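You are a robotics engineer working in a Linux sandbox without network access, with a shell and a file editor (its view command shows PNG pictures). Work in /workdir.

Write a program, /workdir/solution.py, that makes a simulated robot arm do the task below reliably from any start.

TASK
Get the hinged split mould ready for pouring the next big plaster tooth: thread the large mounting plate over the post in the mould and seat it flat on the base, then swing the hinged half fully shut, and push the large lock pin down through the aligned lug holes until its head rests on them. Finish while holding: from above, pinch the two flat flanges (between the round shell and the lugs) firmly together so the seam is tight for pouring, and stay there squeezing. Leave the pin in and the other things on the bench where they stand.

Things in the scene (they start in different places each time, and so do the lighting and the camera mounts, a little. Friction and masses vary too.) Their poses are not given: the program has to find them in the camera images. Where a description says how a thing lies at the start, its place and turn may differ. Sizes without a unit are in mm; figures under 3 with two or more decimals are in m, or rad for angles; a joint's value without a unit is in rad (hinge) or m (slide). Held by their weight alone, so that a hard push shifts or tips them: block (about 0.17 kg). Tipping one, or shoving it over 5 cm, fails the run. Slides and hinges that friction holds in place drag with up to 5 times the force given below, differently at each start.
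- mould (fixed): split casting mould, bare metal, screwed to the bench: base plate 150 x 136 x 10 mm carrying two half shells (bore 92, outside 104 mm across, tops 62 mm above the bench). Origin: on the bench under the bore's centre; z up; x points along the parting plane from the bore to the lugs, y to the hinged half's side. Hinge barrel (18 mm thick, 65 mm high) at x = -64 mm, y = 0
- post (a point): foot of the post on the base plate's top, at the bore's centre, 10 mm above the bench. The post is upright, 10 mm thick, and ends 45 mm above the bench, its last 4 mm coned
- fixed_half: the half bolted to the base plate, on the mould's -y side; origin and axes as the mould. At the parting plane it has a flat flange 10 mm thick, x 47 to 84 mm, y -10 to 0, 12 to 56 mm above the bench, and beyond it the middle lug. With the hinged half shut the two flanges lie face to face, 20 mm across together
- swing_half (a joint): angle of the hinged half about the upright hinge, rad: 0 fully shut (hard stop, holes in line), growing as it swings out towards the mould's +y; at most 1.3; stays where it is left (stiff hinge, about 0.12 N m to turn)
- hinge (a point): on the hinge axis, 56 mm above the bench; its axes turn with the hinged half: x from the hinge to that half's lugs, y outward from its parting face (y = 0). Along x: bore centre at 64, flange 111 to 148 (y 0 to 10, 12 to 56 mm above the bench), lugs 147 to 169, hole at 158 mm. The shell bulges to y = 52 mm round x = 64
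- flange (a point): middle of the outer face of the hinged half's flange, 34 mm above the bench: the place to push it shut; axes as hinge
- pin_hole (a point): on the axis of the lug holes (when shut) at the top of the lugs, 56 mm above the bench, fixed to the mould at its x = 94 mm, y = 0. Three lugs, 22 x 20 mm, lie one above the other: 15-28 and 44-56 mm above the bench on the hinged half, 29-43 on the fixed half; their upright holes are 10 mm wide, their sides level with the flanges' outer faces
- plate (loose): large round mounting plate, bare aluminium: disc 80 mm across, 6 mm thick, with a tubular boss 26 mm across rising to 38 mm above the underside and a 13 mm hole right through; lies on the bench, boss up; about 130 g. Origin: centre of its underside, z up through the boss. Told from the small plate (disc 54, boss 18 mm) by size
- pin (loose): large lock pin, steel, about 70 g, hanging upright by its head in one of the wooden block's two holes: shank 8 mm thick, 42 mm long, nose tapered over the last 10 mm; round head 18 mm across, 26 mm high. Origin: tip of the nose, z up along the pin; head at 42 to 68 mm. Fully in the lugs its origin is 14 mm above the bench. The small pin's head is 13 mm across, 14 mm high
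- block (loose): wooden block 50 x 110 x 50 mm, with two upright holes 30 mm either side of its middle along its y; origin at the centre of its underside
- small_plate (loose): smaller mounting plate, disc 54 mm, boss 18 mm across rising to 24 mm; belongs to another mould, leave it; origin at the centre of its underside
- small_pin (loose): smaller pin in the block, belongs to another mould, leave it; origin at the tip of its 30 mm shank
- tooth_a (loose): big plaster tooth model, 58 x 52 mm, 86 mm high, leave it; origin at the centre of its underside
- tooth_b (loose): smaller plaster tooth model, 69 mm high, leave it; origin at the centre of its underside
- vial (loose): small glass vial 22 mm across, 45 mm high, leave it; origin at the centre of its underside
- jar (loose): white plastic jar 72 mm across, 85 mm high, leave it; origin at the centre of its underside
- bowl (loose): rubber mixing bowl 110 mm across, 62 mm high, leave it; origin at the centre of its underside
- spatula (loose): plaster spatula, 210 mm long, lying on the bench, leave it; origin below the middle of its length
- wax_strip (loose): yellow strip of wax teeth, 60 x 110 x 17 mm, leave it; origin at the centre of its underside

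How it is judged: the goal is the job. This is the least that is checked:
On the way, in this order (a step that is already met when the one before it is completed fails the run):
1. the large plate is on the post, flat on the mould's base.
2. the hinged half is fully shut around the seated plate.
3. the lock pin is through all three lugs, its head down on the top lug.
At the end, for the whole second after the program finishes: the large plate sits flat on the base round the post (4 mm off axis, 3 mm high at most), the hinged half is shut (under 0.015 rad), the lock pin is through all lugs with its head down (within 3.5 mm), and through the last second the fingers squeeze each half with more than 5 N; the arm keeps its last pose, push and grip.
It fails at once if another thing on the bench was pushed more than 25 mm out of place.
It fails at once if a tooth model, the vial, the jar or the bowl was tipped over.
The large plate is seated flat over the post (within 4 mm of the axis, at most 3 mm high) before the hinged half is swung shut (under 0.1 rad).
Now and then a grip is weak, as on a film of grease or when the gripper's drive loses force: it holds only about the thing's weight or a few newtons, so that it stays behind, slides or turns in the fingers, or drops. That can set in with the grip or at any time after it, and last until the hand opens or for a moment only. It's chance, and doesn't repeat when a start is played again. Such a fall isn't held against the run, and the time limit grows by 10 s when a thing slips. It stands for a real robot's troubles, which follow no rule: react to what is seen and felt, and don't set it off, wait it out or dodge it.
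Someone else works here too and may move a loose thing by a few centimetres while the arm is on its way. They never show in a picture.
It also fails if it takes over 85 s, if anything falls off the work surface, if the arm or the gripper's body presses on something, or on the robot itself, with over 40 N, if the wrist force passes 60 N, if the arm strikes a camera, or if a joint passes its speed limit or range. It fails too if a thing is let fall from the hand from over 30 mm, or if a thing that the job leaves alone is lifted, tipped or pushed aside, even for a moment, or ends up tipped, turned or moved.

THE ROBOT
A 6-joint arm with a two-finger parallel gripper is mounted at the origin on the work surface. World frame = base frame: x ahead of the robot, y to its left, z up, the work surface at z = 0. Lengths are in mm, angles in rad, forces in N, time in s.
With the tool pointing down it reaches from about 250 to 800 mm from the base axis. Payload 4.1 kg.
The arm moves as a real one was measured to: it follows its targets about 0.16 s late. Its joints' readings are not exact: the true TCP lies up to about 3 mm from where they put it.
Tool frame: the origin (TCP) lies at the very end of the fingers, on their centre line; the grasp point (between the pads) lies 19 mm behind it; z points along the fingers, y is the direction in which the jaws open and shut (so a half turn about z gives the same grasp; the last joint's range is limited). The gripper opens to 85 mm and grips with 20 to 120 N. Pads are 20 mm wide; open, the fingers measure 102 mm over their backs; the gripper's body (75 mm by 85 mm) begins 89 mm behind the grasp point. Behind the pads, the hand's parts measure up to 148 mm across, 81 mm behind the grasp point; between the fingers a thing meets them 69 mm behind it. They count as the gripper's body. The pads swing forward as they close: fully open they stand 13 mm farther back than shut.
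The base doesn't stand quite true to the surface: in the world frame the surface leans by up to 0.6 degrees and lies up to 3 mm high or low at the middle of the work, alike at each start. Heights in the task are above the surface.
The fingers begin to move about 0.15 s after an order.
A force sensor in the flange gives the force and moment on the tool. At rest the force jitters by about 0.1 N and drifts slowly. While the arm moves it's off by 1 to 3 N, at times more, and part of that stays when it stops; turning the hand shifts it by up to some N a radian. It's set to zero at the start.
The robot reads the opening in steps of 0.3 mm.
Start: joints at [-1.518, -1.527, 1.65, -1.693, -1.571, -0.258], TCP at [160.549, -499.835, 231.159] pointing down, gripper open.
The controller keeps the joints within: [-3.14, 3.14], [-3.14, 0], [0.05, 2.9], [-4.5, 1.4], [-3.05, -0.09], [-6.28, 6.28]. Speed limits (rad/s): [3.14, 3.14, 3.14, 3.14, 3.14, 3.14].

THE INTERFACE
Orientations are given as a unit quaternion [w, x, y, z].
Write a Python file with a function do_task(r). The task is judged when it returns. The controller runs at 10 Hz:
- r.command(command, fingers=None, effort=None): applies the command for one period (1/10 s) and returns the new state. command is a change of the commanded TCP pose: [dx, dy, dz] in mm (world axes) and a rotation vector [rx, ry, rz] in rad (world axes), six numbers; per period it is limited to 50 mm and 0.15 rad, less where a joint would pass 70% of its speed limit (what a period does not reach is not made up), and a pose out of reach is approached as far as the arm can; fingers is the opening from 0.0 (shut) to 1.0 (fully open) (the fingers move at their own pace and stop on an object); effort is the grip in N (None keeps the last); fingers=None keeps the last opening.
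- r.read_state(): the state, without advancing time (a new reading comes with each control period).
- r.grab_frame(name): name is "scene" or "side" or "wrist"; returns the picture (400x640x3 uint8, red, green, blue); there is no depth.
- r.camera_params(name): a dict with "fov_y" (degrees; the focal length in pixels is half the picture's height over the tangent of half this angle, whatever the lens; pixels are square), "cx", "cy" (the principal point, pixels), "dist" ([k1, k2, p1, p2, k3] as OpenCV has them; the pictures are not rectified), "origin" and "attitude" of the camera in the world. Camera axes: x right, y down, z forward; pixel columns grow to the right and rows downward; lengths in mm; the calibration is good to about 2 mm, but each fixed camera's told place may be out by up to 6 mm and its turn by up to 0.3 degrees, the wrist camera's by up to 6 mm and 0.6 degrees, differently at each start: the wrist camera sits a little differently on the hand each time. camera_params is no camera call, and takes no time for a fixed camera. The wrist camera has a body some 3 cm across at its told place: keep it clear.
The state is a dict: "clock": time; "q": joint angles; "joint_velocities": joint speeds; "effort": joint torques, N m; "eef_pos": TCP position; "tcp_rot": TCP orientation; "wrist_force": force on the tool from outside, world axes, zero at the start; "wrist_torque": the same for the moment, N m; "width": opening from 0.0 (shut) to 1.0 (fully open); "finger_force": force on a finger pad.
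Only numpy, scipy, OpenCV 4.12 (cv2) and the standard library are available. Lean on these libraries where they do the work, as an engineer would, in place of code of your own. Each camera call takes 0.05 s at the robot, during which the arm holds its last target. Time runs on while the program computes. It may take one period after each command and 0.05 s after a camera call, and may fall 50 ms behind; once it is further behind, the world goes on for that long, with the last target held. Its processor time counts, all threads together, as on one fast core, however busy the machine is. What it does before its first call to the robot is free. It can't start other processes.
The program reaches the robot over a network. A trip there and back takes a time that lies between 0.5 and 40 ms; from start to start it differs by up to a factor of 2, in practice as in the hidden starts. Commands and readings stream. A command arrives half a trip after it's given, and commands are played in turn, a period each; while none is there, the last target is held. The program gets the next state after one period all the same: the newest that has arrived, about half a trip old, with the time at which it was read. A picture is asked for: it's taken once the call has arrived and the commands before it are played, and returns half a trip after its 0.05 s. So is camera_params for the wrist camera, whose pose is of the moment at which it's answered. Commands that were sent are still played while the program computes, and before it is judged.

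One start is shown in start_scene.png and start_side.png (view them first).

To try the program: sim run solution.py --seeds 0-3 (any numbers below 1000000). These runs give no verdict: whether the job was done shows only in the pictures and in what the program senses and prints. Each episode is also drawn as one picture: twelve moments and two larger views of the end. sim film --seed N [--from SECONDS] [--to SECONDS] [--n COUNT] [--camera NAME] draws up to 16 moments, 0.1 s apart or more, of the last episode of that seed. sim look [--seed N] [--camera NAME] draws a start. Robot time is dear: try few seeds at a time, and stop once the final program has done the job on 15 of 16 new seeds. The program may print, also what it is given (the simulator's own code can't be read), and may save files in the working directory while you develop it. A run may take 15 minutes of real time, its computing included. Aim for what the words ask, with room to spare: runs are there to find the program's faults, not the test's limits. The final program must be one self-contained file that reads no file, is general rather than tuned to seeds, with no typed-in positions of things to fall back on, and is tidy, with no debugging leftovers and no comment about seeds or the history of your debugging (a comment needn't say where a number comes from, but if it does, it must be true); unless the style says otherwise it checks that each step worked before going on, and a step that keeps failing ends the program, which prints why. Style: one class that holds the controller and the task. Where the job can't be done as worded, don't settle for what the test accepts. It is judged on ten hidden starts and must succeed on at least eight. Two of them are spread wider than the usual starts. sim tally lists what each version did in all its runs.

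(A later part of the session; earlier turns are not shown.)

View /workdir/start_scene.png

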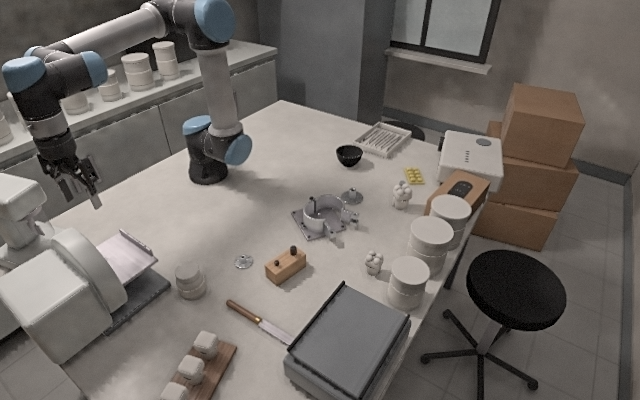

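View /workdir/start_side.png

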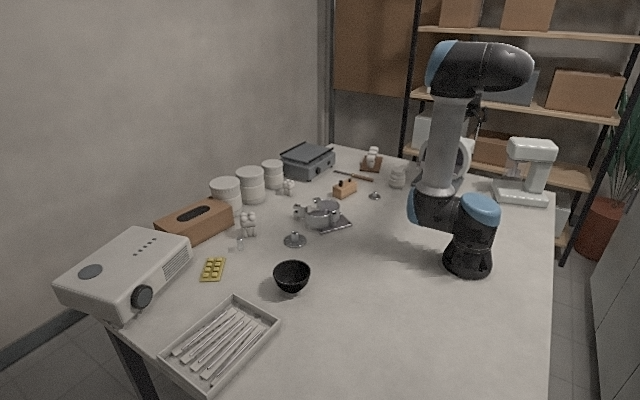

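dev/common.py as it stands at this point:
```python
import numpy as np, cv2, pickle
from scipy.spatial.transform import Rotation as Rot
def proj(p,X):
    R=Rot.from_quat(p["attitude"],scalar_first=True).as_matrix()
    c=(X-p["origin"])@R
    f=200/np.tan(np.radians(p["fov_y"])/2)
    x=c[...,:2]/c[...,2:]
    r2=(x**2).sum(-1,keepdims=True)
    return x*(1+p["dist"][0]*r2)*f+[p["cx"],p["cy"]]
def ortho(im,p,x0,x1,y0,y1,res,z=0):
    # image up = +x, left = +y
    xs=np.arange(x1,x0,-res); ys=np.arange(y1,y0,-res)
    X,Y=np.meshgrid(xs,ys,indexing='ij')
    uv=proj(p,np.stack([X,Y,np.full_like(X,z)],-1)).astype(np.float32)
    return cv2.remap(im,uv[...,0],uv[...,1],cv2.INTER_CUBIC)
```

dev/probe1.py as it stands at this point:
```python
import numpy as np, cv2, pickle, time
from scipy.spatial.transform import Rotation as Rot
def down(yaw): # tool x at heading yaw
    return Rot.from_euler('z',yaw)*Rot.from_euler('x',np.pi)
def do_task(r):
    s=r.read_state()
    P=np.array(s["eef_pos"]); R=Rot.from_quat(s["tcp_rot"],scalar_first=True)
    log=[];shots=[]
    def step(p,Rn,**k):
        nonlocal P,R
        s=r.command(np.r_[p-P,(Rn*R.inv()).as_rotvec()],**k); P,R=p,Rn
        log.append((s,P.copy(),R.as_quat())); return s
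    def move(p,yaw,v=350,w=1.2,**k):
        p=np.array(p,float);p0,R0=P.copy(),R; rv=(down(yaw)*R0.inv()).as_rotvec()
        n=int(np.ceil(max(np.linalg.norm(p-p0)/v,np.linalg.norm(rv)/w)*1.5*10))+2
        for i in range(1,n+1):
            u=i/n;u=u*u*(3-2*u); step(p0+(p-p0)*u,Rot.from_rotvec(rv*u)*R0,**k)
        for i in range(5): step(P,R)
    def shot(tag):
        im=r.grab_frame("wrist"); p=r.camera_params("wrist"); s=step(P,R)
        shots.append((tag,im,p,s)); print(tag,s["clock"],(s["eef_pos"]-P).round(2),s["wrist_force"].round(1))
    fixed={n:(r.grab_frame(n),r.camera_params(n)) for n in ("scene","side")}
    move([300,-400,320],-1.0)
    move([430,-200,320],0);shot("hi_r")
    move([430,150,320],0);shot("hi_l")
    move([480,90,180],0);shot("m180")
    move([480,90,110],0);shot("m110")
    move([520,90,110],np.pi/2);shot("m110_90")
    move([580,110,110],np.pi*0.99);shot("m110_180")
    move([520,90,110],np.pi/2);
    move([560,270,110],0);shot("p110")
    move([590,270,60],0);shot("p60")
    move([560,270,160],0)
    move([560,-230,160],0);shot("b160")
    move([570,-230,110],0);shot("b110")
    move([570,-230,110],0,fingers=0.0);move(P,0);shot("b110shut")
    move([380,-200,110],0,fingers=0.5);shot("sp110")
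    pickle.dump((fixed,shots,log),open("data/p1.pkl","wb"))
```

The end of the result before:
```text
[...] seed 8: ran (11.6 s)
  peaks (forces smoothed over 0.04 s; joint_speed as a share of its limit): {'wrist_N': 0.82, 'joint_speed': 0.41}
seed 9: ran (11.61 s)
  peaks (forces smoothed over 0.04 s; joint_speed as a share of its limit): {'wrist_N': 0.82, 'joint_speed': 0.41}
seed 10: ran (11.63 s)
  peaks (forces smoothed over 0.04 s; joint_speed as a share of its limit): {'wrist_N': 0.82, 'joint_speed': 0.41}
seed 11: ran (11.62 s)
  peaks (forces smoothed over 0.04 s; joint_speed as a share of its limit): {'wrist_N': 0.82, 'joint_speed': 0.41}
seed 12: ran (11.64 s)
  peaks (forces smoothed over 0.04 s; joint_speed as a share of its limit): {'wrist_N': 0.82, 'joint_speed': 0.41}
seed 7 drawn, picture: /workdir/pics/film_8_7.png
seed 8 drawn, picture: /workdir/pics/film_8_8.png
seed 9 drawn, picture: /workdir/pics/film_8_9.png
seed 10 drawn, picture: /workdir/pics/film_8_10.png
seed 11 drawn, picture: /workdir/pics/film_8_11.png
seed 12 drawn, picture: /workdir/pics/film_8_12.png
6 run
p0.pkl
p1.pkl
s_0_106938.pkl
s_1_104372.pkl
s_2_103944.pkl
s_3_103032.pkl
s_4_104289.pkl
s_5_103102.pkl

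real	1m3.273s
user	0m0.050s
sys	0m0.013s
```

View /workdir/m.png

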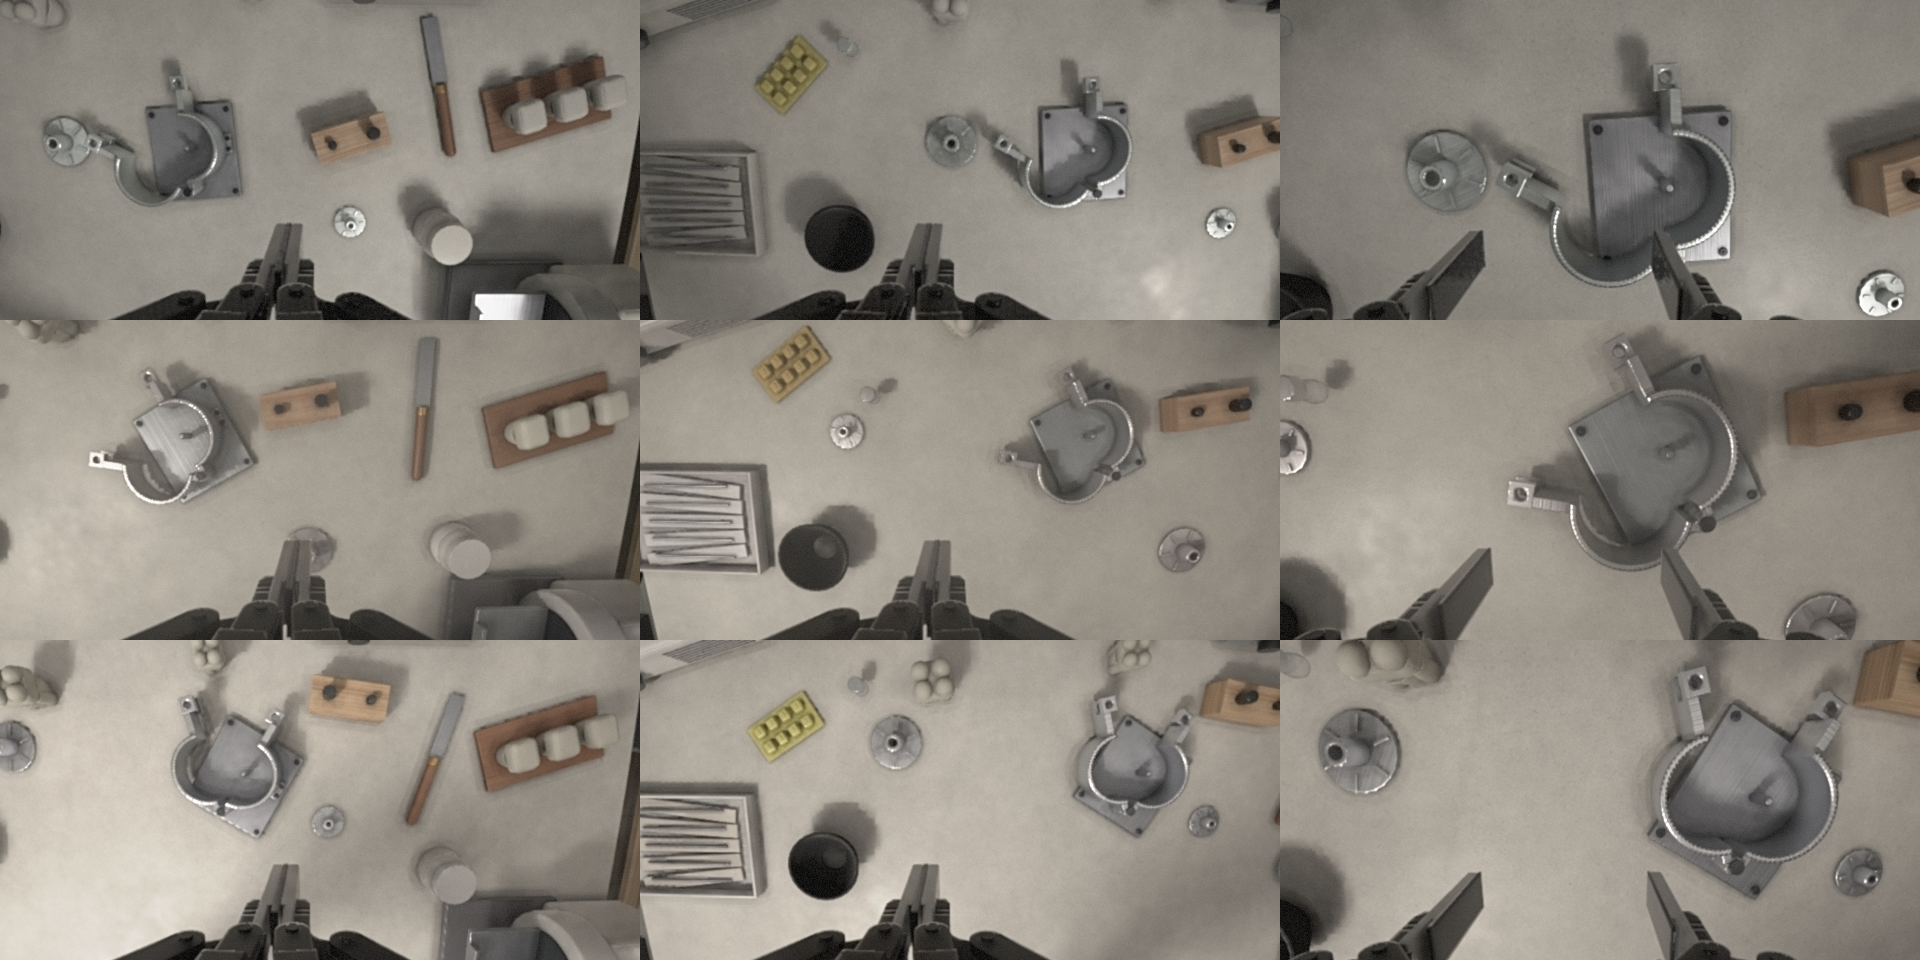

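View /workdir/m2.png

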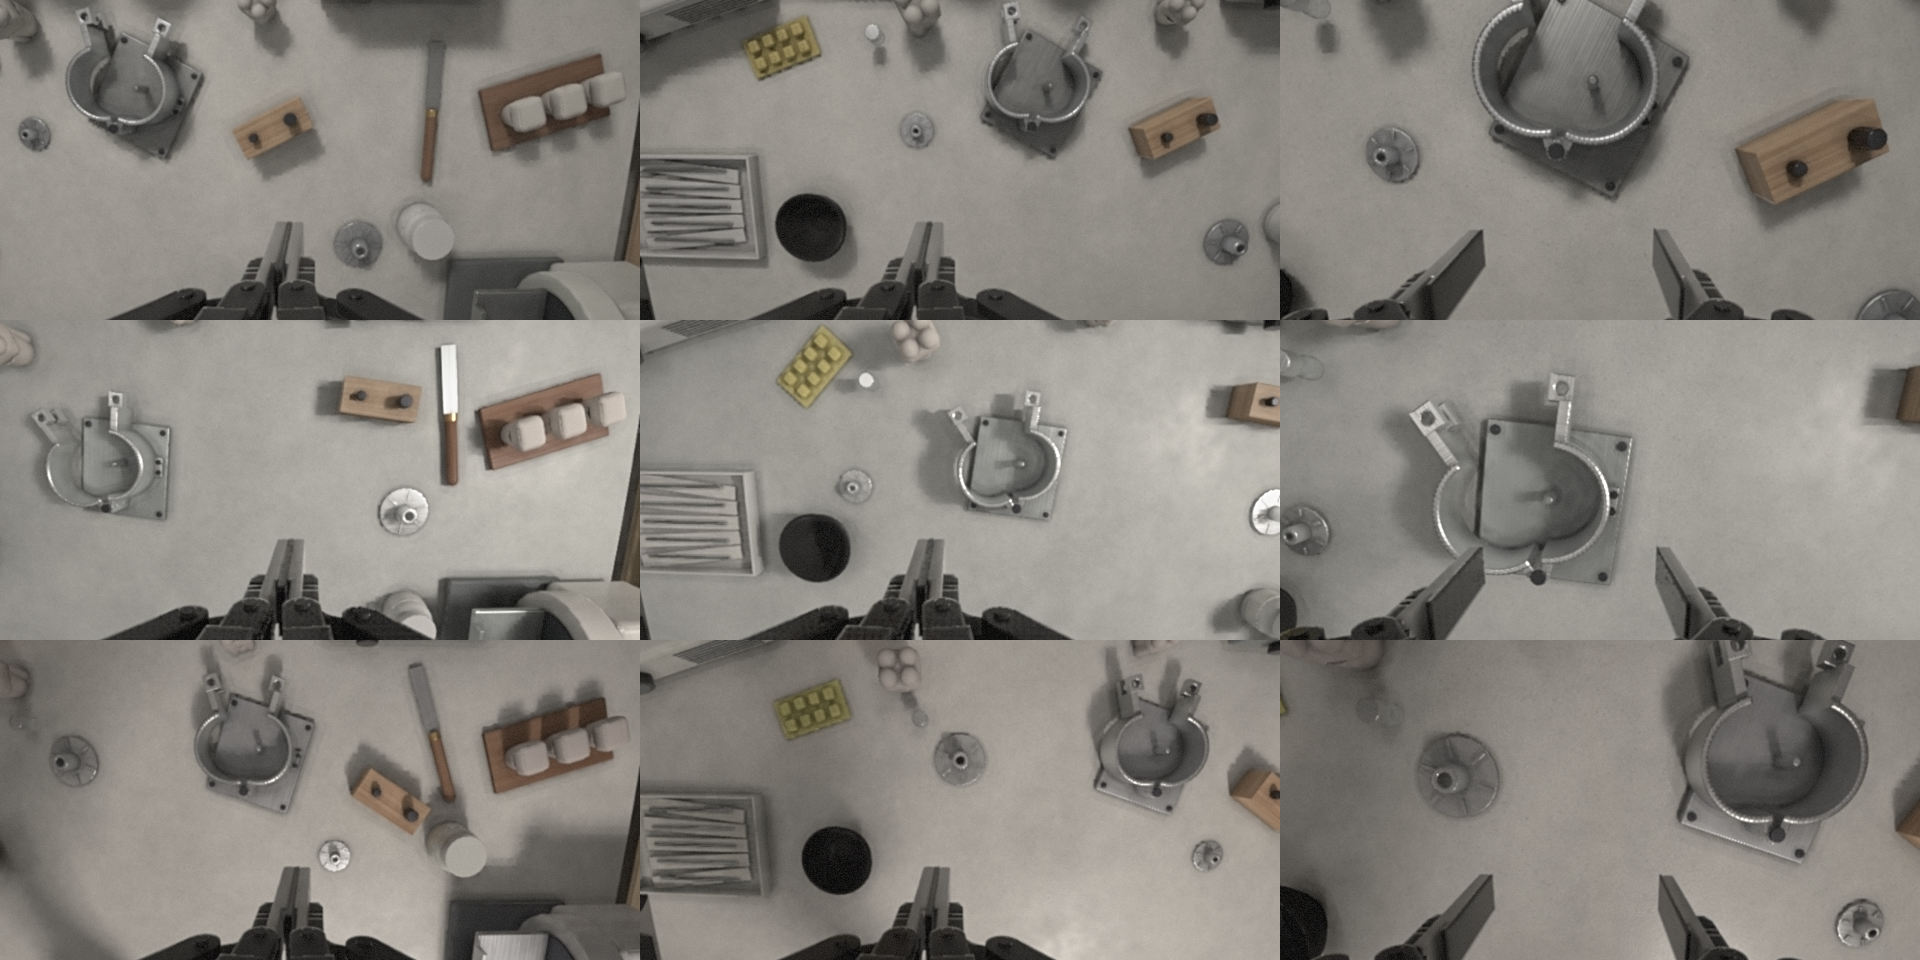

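```bash
cd /workdir; python3 - <<'E'
import sys; sys.path.insert(0,'dev')
from common import *
f,sh,log=pickle.load(open('data/p1.pkl','rb'))
d={s[0]:s for s in sh}
def mview(tag,z,c,yaw):
    _,im,p,s=d[tag]
    xs=np.arange(-100,120,0.25); ys=np.arange(90,-90,-0.25)
    X,Y=np.meshgrid(xs,ys)
    W=np.stack([c[0]+X*np.cos(yaw)-Y*np.sin(yaw),c[1]+X*np.sin(yaw)+Y*np.cos(yaw),X*0+z],-1)
    uv=proj(p,W).astype(np.float32)
    a=cv2.remap(im,uv[...,0],uv[...,1],cv2.INTER_CUBIC)[...,::-1].copy()
    for x in range(-100,120,20): cv2.line(a,((x+100)*4,0),((x+100)*4,720),(0,200,0),1); cv2.putText(a,str(x),((x+100)*4,12),0,0.4,(0,255,255))
    for y in range(-80,90,20): cv2.line(a,(0,(90-y)*4),(880,(90-y)*4),(0,200,0),1); cv2.putText(a,str(y),(0,(90-y)*4),0,0.4,(0,255,255))
    return a
c=(493,84);yaw=-0.16
cv2.imwrite('m.png',np.vstack([np.hstack([mview('m110',10,c,yaw),mview('m110',62,c,yaw)]),np.hstack([mview('m110_180',10,c,yaw),mview('m110_180',62,c,yaw)])]))
E
```

View /workdir/m.png

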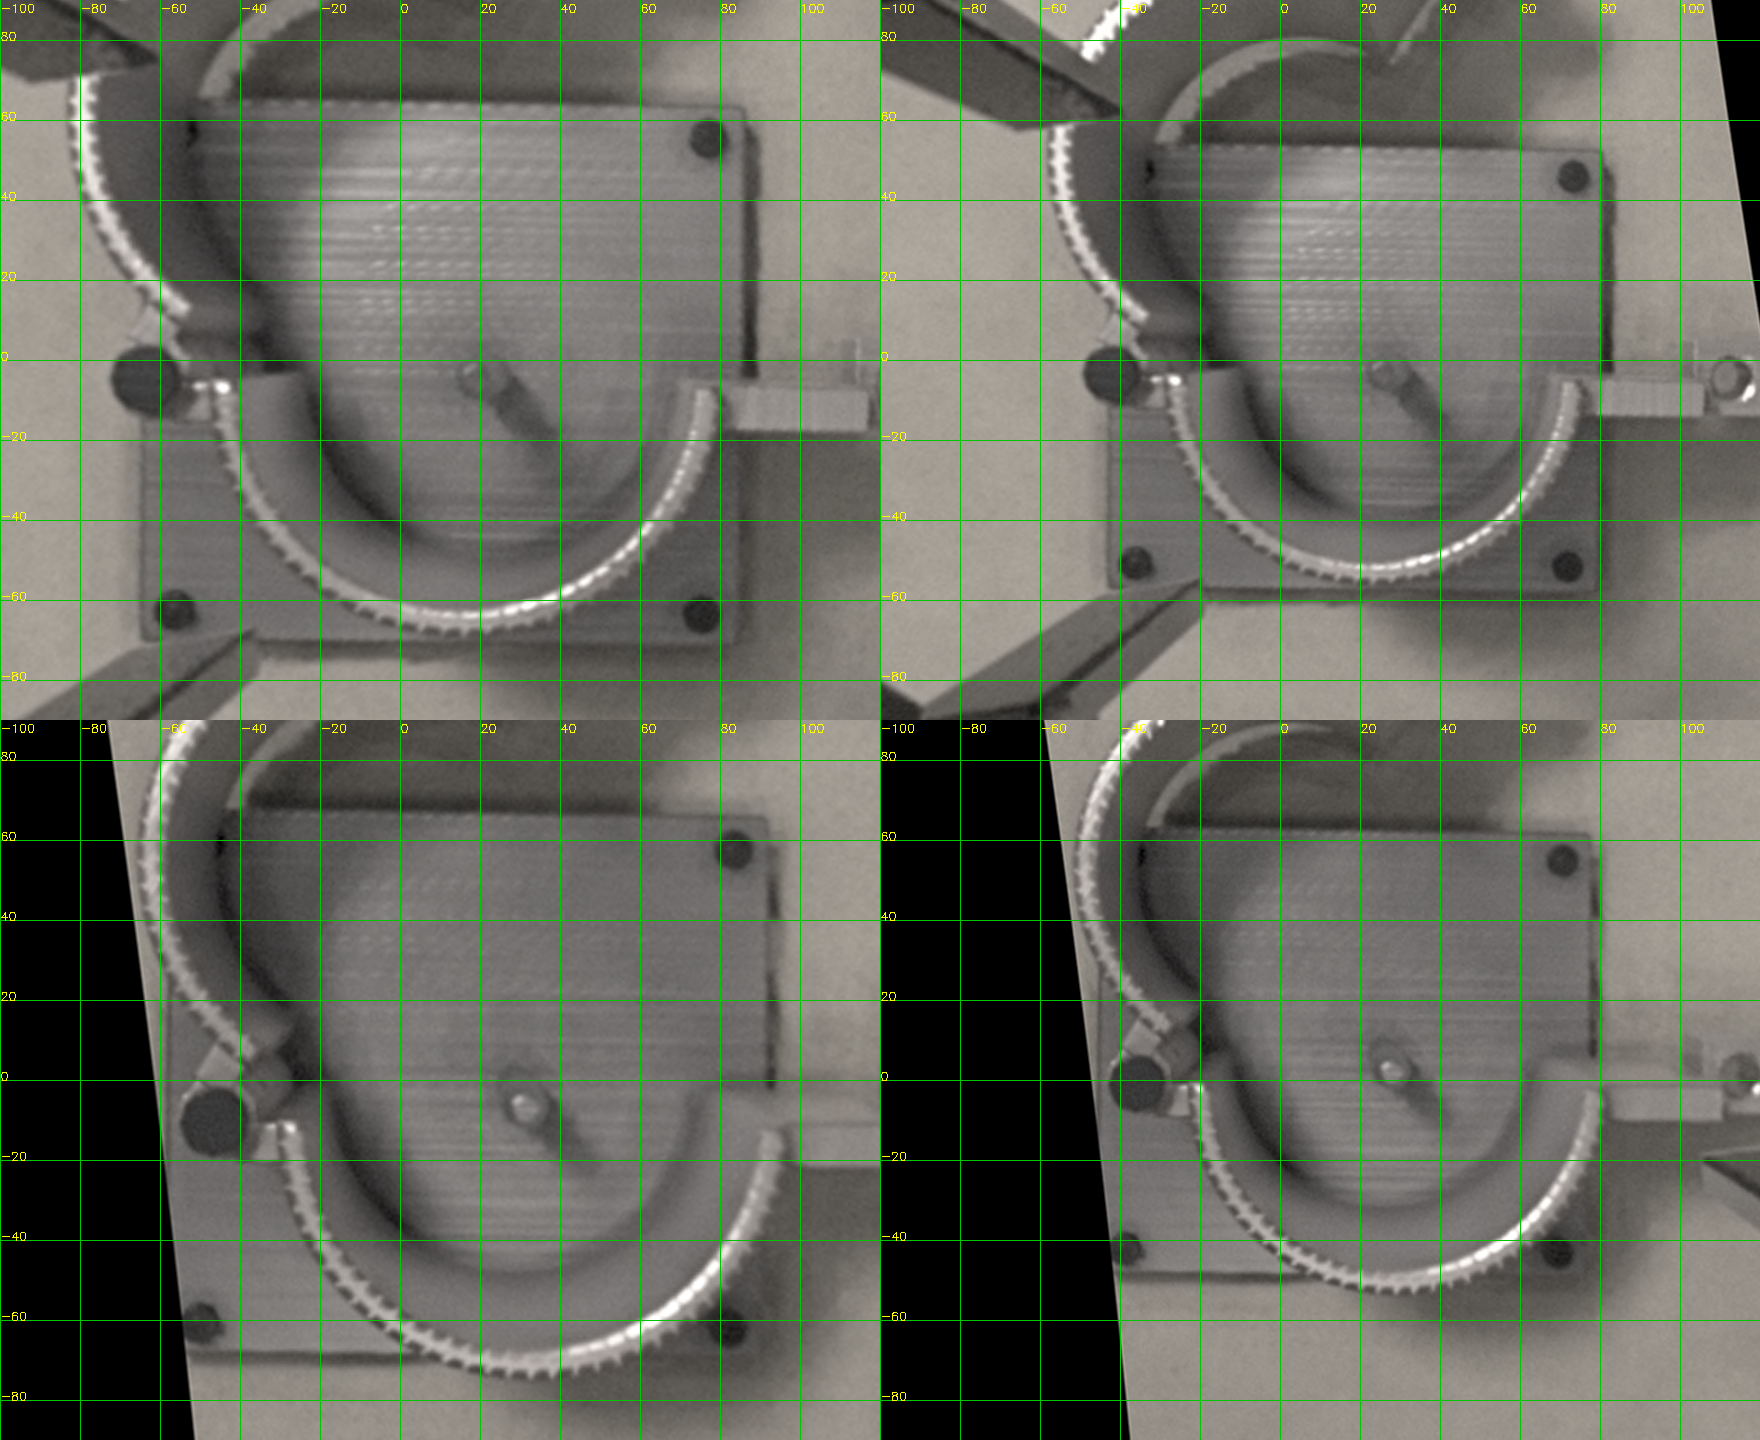

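```bash
cd /workdir; cat > dev/vis.py <<'E'
from types import SimpleNamespace

import cv2
import numpy as np
from scipy.optimize import least_squares
from scipy.spatial.transform import Rotation

cv2.setNumThreads(1)

def pose(position=(0, 0, 0), rotvec=(0, 0, 0)):
    T = np.eye(4)
    T[:3, :3] = cv2.Rodrigues(np.asarray(rotvec, float))[0]
    T[:3, 3] = position
    return T

def pose_from_quat(position, quat):
    return pose(position, Rotation.from_quat(quat, scalar_first=True).as_rotvec())

def upright(x, y, z, yaw=0.0, lean=(0, 0)):
    return pose((x, y, z), (*lean, 0)) @ pose(rotvec=(0, 0, yaw))

def apply(T, points):
    return np.asarray(points, float) @ T[:3, :3].T + T[:3, 3]

# An outline is an array of rows [point, tangent, polarity]
def arc(x, y, z, radius, start=0.0, end=2 * np.pi, polarity=0, step=3.0):
    n = max(12, int(radius * (end - start) / step))
    a = start + (np.arange(n) + 0.5) * (end - start) / n
    o = np.zeros(n)
    return np.c_[x + radius * np.cos(a), y + radius * np.sin(a), o + z, -np.sin(a), np.cos(a), o, o + polarity]

def lines(*corners, polarity=0, step=3.0):
    rows = []
    for a, b in zip(np.array(corners[:-1], float), np.array(corners[1:], float)):
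        length = np.linalg.norm(b - a)
        along = np.linspace(1.5, length - 1.5, max(2, int(length / step)))
        t = (b - a) / length
        rows += [[*(a + s * t), *t, polarity] for s in along]
    return np.array(rows)

def rectangle(x0, x1, y0, y1, z, **kw):
    return lines((x0, y0, z), (x1, y0, z), (x1, y1, z), (x0, y1, z), (x0, y0, z), **kw)

def moved(T, outline):
    return np.c_[apply(T, outline[:, :3]), outline[:, 3:6] @ T[:3, :3].T, outline[:, 6]]

def make_parts(g):
    fixed = dict(
        base=rectangle(g['bx']-75, g['bx']+75, -68, 68, 10, step=6),
        screws=np.vstack([arc(g['bx']+sx*g['sx'], sy*g['sy'], g['sz'], g['sr'], step=2) for sx in (-1, 1) for sy in (-1, 1)]),
        cap=arc(-64, 0, g['cz'], g['cr'], step=1.5),
        rim=np.vstack([arc(0, 0, 62, g['ro'], np.pi + .1, 2 * np.pi - .1, polarity=1), arc(0, 0, 62, g['ri'], np.pi + .1, 2 * np.pi - .1, polarity=-1)]),
        flange=lines((53, -10, 56), (84, -10, 56), (84, 0, 56), (53, 0, 56), step=2),
        lug=np.vstack([lines((85, -10, 43), (105, -10, 43), (105, 10, 43), (84, 10, 43), step=2), arc(94, 0, 43, g['hr'], step=2)]))
    swing = dict(
        srim=np.vstack([arc(64, 0, 62, g['ro'], .1, np.pi - .1, polarity=1), arc(64, 0, 62, g['ri'], .1, np.pi - .1, polarity=-1)]),
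        sflange=lines((117, 0, 56), (147, 0, 56), (147, -10, 56), (169, -10, 56), (169, 10, 56), (117, 10, 56), step=2),
        shole=arc(158, 0, 56, g['hr'], step=2))
    return fixed, swing
G = dict(bx=-12, sx=66, sy=59, sz=12, sr=4.5, cz=67, cr=7, ro=51.5, ri=46.5, hr=5)
FIXED_HALF, SWING_HALF = (np.vstack(list(p.values())) for p in make_parts(G))
PLATE = np.vstack([arc(0, 0, 6, 40, step=4), arc(0, 0, 38, 13, step=3), arc(0, 0, 38, 6.5, polarity=-1, step=1.5)])
PIN_TOP = arc(0, 0, 76, 9, step=1.5)
BLOCK = np.vstack([rectangle(-25, 25, -85, 25, 50, step=5), arc(0, -60, 64, 6.5, step=2)])

def hinge_pose(angle):
    return upright(-64, 0, 0, angle)

def mould_outline(angle):
    return np.vstack([FIXED_HALF, moved(hinge_pose(angle), SWING_HALF)])

def inside_mould(p, angle):
    def half(x, y, z):
        r = np.hypot(x, y)
        shell = (r > 46.5) & (r < 51.5) & (y > 0) & (z < 61)
        return shell | ((x > 47) & (x < 84) & (y > 0.5) & (y < 9.5) & (z < 55))
    x, y, z = np.moveaxis(p, -1, 0)
    u, v, _ = np.moveaxis(apply(np.linalg.inv(hinge_pose(angle)), p), -1, 0)
    lugs = (np.abs(u - 158) < 11) & (np.abs(v) < 10) & (z < 55)
    barrel = (np.hypot(x + 64, y) < 9) & (z < 64)
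    return half(x, -y, z) | half(u - 64, v, z) | lugs | barrel

def unhidden(outline, eye, solid):
    p = outline[:, None, :3]
    ray = (eye - p) / np.linalg.norm(eye - p, axis=-1, keepdims=True)
    return ~solid(p + ray * np.arange(2.0, 75.0, 3.0)[:, None]).any(axis=1)

def tip_setback(opening):
    return 57.0 * (0.995 - np.sqrt(1 - (opening / 114.0 - 0.1) ** 2))

def pixels(K, points):
    return points[..., :2] / points[..., 2:] * K[0, 0] + K[:2, 2]

def box(x, y, z):
    return np.array(np.meshgrid(x, y, z)).reshape(3, -1).T

def make_view(picture, params, state, mount=None):
    f = picture.shape[0] / 2 / np.tan(np.radians(params["fov_y"]) / 2)
    K = np.array([[f, 0, params["cx"]], [0, f, params["cy"]], [0, 0, 1]])
    maps = cv2.initUndistortRectifyMap(K, params["dist"], None, K, picture.shape[1::-1], cv2.CV_32FC1)
    rgb = cv2.remap(picture, *maps, cv2.INTER_CUBIC, borderMode=cv2.BORDER_REPLICATE).astype(np.float32)
    tool = pose_from_quat(state["eef_pos"], state["tcp_rot"])
    told = np.linalg.inv(tool) @ pose_from_quat(params["origin"], params["attitude"])
    mount = told if mount is None else mount
    opening = 85 * state["width"]
    free = np.zeros(picture.shape[:2], np.uint8)
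    free[3:295, 3:-3] = 1
    for side in (-1, 1):
        y, z = opening / 2, -tip_setback(opening)
        for corners in (box((-12, 12), (side * (y - 1), side * (y + 9)), (z + 1, z - 45)),
                        box((-16, 16), (side * (y - 2), side * (y + 18)), (z - 35, z - 70))):
            hull = cv2.convexHull(pixels(K, apply(np.linalg.inv(mount), corners)).astype(np.int32))
            cv2.fillConvexPoly(free, hull, 0)
    grey = cv2.GaussianBlur(rgb.mean(axis=2), (0, 0), 0.6)
    return SimpleNamespace(K=K, rgb=rgb, grey=grey, tool=tool, mount=mount, opening=opening, free=free,
                           camera=tool @ mount, field=direction_field(grey, 1.0) * free[..., None])

def direction_field(grey, blur):
    gx, gy = (cv2.Sobel(grey, cv2.CV_32F, *d, scale=1 / 8) for d in ((1, 0), (0, 1)))
    field = np.dstack([gy * gy - gx * gx, -2 * gx * gy]) / (gx * gx + gy * gy + 9.0)[..., None]
    return cv2.GaussianBlur(field, (0, 0), blur)

def project(K, outline):
    uv = pixels(K, outline[..., :3])
    t = pixels(K, outline[..., :3] + outline[..., 3:6]) - uv
    return uv, t / np.linalg.norm(t, axis=-1, keepdims=True)

def lookup(image, uv):
    col = np.clip(np.rint(uv[..., 0]).astype(int), 0, image.shape[1] - 1)
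    row = np.clip(np.rint(uv[..., 1]).astype(int), 0, image.shape[0] - 1)
    return image[row, col]

def support(view, outlines, shifts=((0, 0),)):
    """Mean agreement of each world outline with the picture's edges, at each pixel shift."""
    to_camera = np.linalg.inv(view.camera)
    uv, t = project(view.K, np.array([moved(to_camera, o) for o in outlines]))
    wanted = np.stack([t[..., 0] ** 2 - t[..., 1] ** 2, 2 * t[..., 0] * t[..., 1]], -1)
    return np.array([(lookup(view.field, uv + s) * wanted).sum(-1).mean(-1) for s in shifts]).T

def top_view(view, image, z, corner, size, scale):
    to_world = np.array([[scale, 0, corner[0]], [0, scale, corner[1]], [0, 0, z], [0, 0, 1]])
    H = view.K @ np.linalg.inv(view.camera)[:3] @ to_world
    return cv2.warpPerspective(image, H, size, flags=cv2.INTER_LINEAR | cv2.WARP_INVERSE_MAP)

def ring_votes(view, z, radii, corner, size, scale):
    field = direction_field(top_view(view, view.grey, z, corner, size, scale), 0.8)
    field *= cv2.erode(top_view(view, view.free, z, corner, size, scale), np.ones((3, 3)))[..., None]
    n = int(max(radii) / scale) + 2
    y, x = np.mgrid[-n:n + 1, -n:n + 1] * scale
    band = sum(np.maximum(0, 1 - np.abs(np.hypot(x, y) - r) / scale) for r in radii)
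    twice = 2 * np.arctan2(y, x)
    return sum(cv2.filter2D(field[..., i], -1, -band * wave(twice) / band.sum(), borderType=cv2.BORDER_CONSTANT)
               for i, wave in enumerate((np.cos, np.sin)))

def peaks(votes, corner, scale, count):
    rows, cols = np.nonzero((votes == cv2.dilate(votes, np.ones((7, 7)))) & (votes > 0))
    best = np.argsort(-votes[rows, cols])[:count]
    return [(votes[rows[i], cols[i]], corner[0] + cols[i] * scale, corner[1] + rows[i] * scale) for i in best]

def window(area, scale):
    (x0, x1), (y0, y1) = area
    return (x0, y0), (int((x1 - x0) / scale), int((y1 - y0) / scale)), scale

def spin(outline, yaws):
    return [moved(pose(rotvec=(0, 0, yaw)), outline) for yaw in yaws]

YAWS = np.arange(-np.pi, np.pi, 0.04)
def best_yaw(view, outline, x, y, z):
    turned = np.array(spin(outline, YAWS)); turned[..., :3] += (x, y, z)
    s = support(view, turned)[:, 0]
    return s.max(), YAWS[s.argmax()]

def search_mould(view, area, scale, bench=0):
    w = window(area, scale)
    found = []
    for _, x, y in peaks(ring_votes(view, bench + 62, (46.5, 51.5), *w), w[0], scale, 6):
        score, yaw = best_yaw(view, FIXED_HALF[::2], x, y, bench)
        angles = np.arange(0, 1.33, 0.02)
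        s = support(view, [moved(upright(x, y, bench, yaw) @ hinge_pose(a), SWING_HALF[::2]) for a in angles])[:, 0]
        found.append((score + s.max(), x, y, yaw, angles[s.argmax()]))
    return sorted(found, reverse=True)

def search_plate(view, area, scale, bench=0):
    w = window(area, scale)
    disc = ring_votes(view, bench + 6, (40,), *w)
    bore = cv2.dilate(ring_votes(view, bench + 38, (6.5,), *w), np.ones((3, 3)))
    return peaks(np.sqrt(np.maximum(disc, 0) * np.maximum(bore, 0)), w[0], scale, 3)

def search_pin(view, area, scale, bench=0):
    w = window(area, scale)
    red, blue = view.rgb[..., 0], view.rgb[..., 2]
    wood = np.clip(((red - blue) / (red + blue + 10) - 0.08) / 0.08, 0, 1)
    n = int(40 / scale)
    around = cv2.blur(top_view(view, wood, bench + 50, *w), (n, n))
    found = []
    for vote, x, y in peaks(ring_votes(view, bench + 76, (9,), *w) * np.minimum(around, 0.5) * 2, w[0], scale, 5):
        score, yaw = best_yaw(view, BLOCK, x, y, bench)
        found.append((vote * score, x, y, yaw, vote, score))
    return sorted(found, reverse=True)

def match_edges(view, outline, reach, free=True):
    """outline in camera frame -> indices, points, normals, weights"""
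    uv, t = project(view.K, outline)
    normal = np.c_[t[:, 1], -t[:, 0]]
    offsets = np.arange(-reach - 1, reach + 1.01, 0.5)
    grid = uv[:, None] + offsets[:, None] * normal[:, None]
    profile = sum(cv2.remap(view.grey, (grid + s * t[:, None]).astype(np.float32), None, cv2.INTER_LINEAR) for s in (-1.2, 0, 1.2)) / 3
    slope = profile[:, 2:] - profile[:, :-2]
    slope = np.where(outline[:, 6:] == 0, np.abs(slope), slope * outline[:, 6:])
    left, mid, right = slope[:, :-2], slope[:, 1:-1], slope[:, 2:]
    offsets = offsets[2:-2]
    merit = np.where((mid >= left) & (mid > right) & (mid > 2), np.sqrt(np.abs(mid)) * np.exp(-(offsets / reach) ** 2), 0)
    keep = np.nonzero((merit.max(axis=1) > 0) & ((lookup(view.free, uv) > 0) | (not free)))[0]
    k = merit[keep].argmax(axis=1)
    left, mid, right = left[keep, k], mid[keep, k], right[keep, k]
    offset = offsets[k] + 0.25 * (left - right) / (left - 2 * mid + right)
    return SimpleNamespace(index=keep, uv=uv[keep] + offset[:, None] * normal[keep], normal=normal[keep], weight=mid / (mid + 6), offset=offset)

def solve(place, views, matches, start, prior, spread):
    def residuals(x):
        parts = []
        for view, m in zip(views, matches):
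            e = ((pixels(view.K, place(x, view)[m.index, :3]) - m.uv) * m.normal).sum(axis=1)
            parts.append(m.weight * np.sign(e) * np.sqrt(np.log1p((e / 0.6) ** 2)))
        return np.concatenate(parts + [(x - prior) / spread])
    return least_squares(residuals, start, x_scale=spread, method='lm', max_nfev=8*len(start), xtol=1e-4, ftol=1e-3).x

def draw(view, outline, im=None, s=2, col=(0,255,0)):
    if im is None: im = cv2.resize(view.rgb[..., ::-1].clip(0,255).astype(np.uint8), None, fx=s, fy=s, interpolation=cv2.INTER_CUBIC)
    for u in pixels(view.K, apply(np.linalg.inv(view.camera), outline[:, :3])):
        cv2.circle(im, tuple(int(v) for v in ((u + .5) * s - .5) * 16), 12, col, -1, cv2.LINE_AA, 4)
    return im
E
cat > dev/t1.py <<'E'
import sys,glob,pickle,time; sys.path.insert(0,'dev')
from vis import *
np.set_printoptions(precision=2,suppress=True,linewidth=200)
AREA=((280,800),(-500,500))
rows=[]
for fn in sorted(glob.glob('data/s_*')):
    f,sh,log=pickle.load(open(fn,'rb'))
    print(fn);ims=[]
    for tag,im,p,s in sh[:2]:
        t=time.process_time();v=make_view(im,p,s);t0=time.process_time()
        m=search_mould(v,AREA,1.5);t1=time.process_time();pl=search_plate(v,AREA,1.5);t2=time.process_time();pi=search_pin(v,AREA,1.5);t3=time.process_time()
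        print(' M',np.array(m[0]),round(m[1][0],2),' P',np.array(pl[0]),round(pl[1][0],2),' pin',np.array(pi[0]),round(pi[1][0],2),np.diff([t,t0,t1,t2,t3]))
        a=draw(v,moved(upright(*m[0][1:3],0,m[0][3]),mould_outline(m[0][4])),s=1.5)
        draw(v,moved(upright(*pl[0][1:3],0),PLATE),a,s=1.5);draw(v,moved(upright(*pi[0][1:3],0,pi[0][3]),np.vstack([BLOCK,PIN_TOP])),a,s=1.5)
        ims.append(a[:450])
    rows.append(np.hstack(ims))
cv2.imwrite('m.png',np.vstack(rows[:3]))
E
python3 dev/t1.py
```

```text
data/s_0_106938.pkl
 M [  1.05 532.   -20.     0.06   1.02] 0.36  P [  0.67 541.   194.5 ] 0.3  pin [   0.35  556.   -293.     -2.82    0.78    0.44] 0.19 [0.04 0.21 0.06 0.07]
 M [  1.19 529.   -18.5    0.06   1.02] 0.55  P [  0.6 539.5 196. ] 0.39  pin [  0.14 667.   398.5   -2.42   0.54   0.25] 0.09 [0.03 0.22 0.09 0.11]
data/s_1_104372.pkl
 M [  1.26 578.5  -17.     0.5    0.92] 0.39  P [  0.32 581.5  -21.5 ] 0.32  pin [   0.32  626.5  -221.     -2.94    0.76    0.42] 0.24 [0.03 0.21 0.06 0.07]
 M [  1.11 578.5  -17.     0.5    0.92] 0.54  P [   0.74  386.5  -201.5 ] 0.39  pin [   0.29  626.5  -219.5    -2.94    0.61    0.47] 0.28 [0.02 0.15 0.06 0.07]
data/s_2_103944.pkl
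 M [   1.06  554.5  -105.5    -0.54    0.8 ] 0.3  P [   0.33  661.   -293.  ] 0.32  pin [   0.35  662.5  -231.5    -0.14    0.76    0.45] 0.2 [0.02 0.14 0.06 0.07]
 M [   0.99  556.   -101.     -0.54    0.8 ] 0.63  P [  0.69 598.   281.5 ] 0.38  pin [  0.09 649.   398.5   -2.58   0.46   0.19] 0.08 [0.02 0.24 0.11 0.12]
data/s_3_103032.pkl
 M [  1.09 620.5   49.    -0.5    0.68] 0.33  P [   0.58  364.   -287.  ] 0.31  pin [   0.36  574.   -179.     -2.7     0.76    0.47] 0.19 [0.03 0.16 0.06 0.1 ]
 M [  1.07 622.    50.5   -0.5    0.68] 0.55  P [   0.57  368.5  -285.5 ] 0.35  pin [   0.24  577.   -177.5    -2.66    0.51    0.47] 0.16 [0.02 0.22 0.07 0.09]
data/s_4_104289.pkl
 M [  1.04 539.5   89.5   -0.14   0.74] 0.4  P [   0.79  455.5  -360.5 ] 0.34  pin [   0.35  626.5  -338.      3.02    0.61    0.58] 0.21 [0.03 0.18 0.07 0.08]
 M [  1.28 538.    88.    -0.14   0.72] 0.53  P [  0.41 695.5  392.5 ] 0.37  pin [  0.16 656.5  412.     0.82   0.48   0.34] 0.11 [0.02 0.15 0.06 0.08]
data/s_5_103102.pkl
 M [   0.99  589.   -128.     -0.34    0.58] 0.32  P [  0.64 571.   176.5 ] 0.34  pin [   0.37  494.5  -351.5     2.58    0.6     0.62] 0.31 [0.02 0.14 0.06 0.07]
 M [   0.91  587.5  -128.     -0.3     0.58] 0.51  P [  0.71 574.   181.  ] 0.32  pin [  0.15 643.   419.5    0.3    0.47   0.33] 0.1 [0.02 0.15 0.06 0.08]
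```

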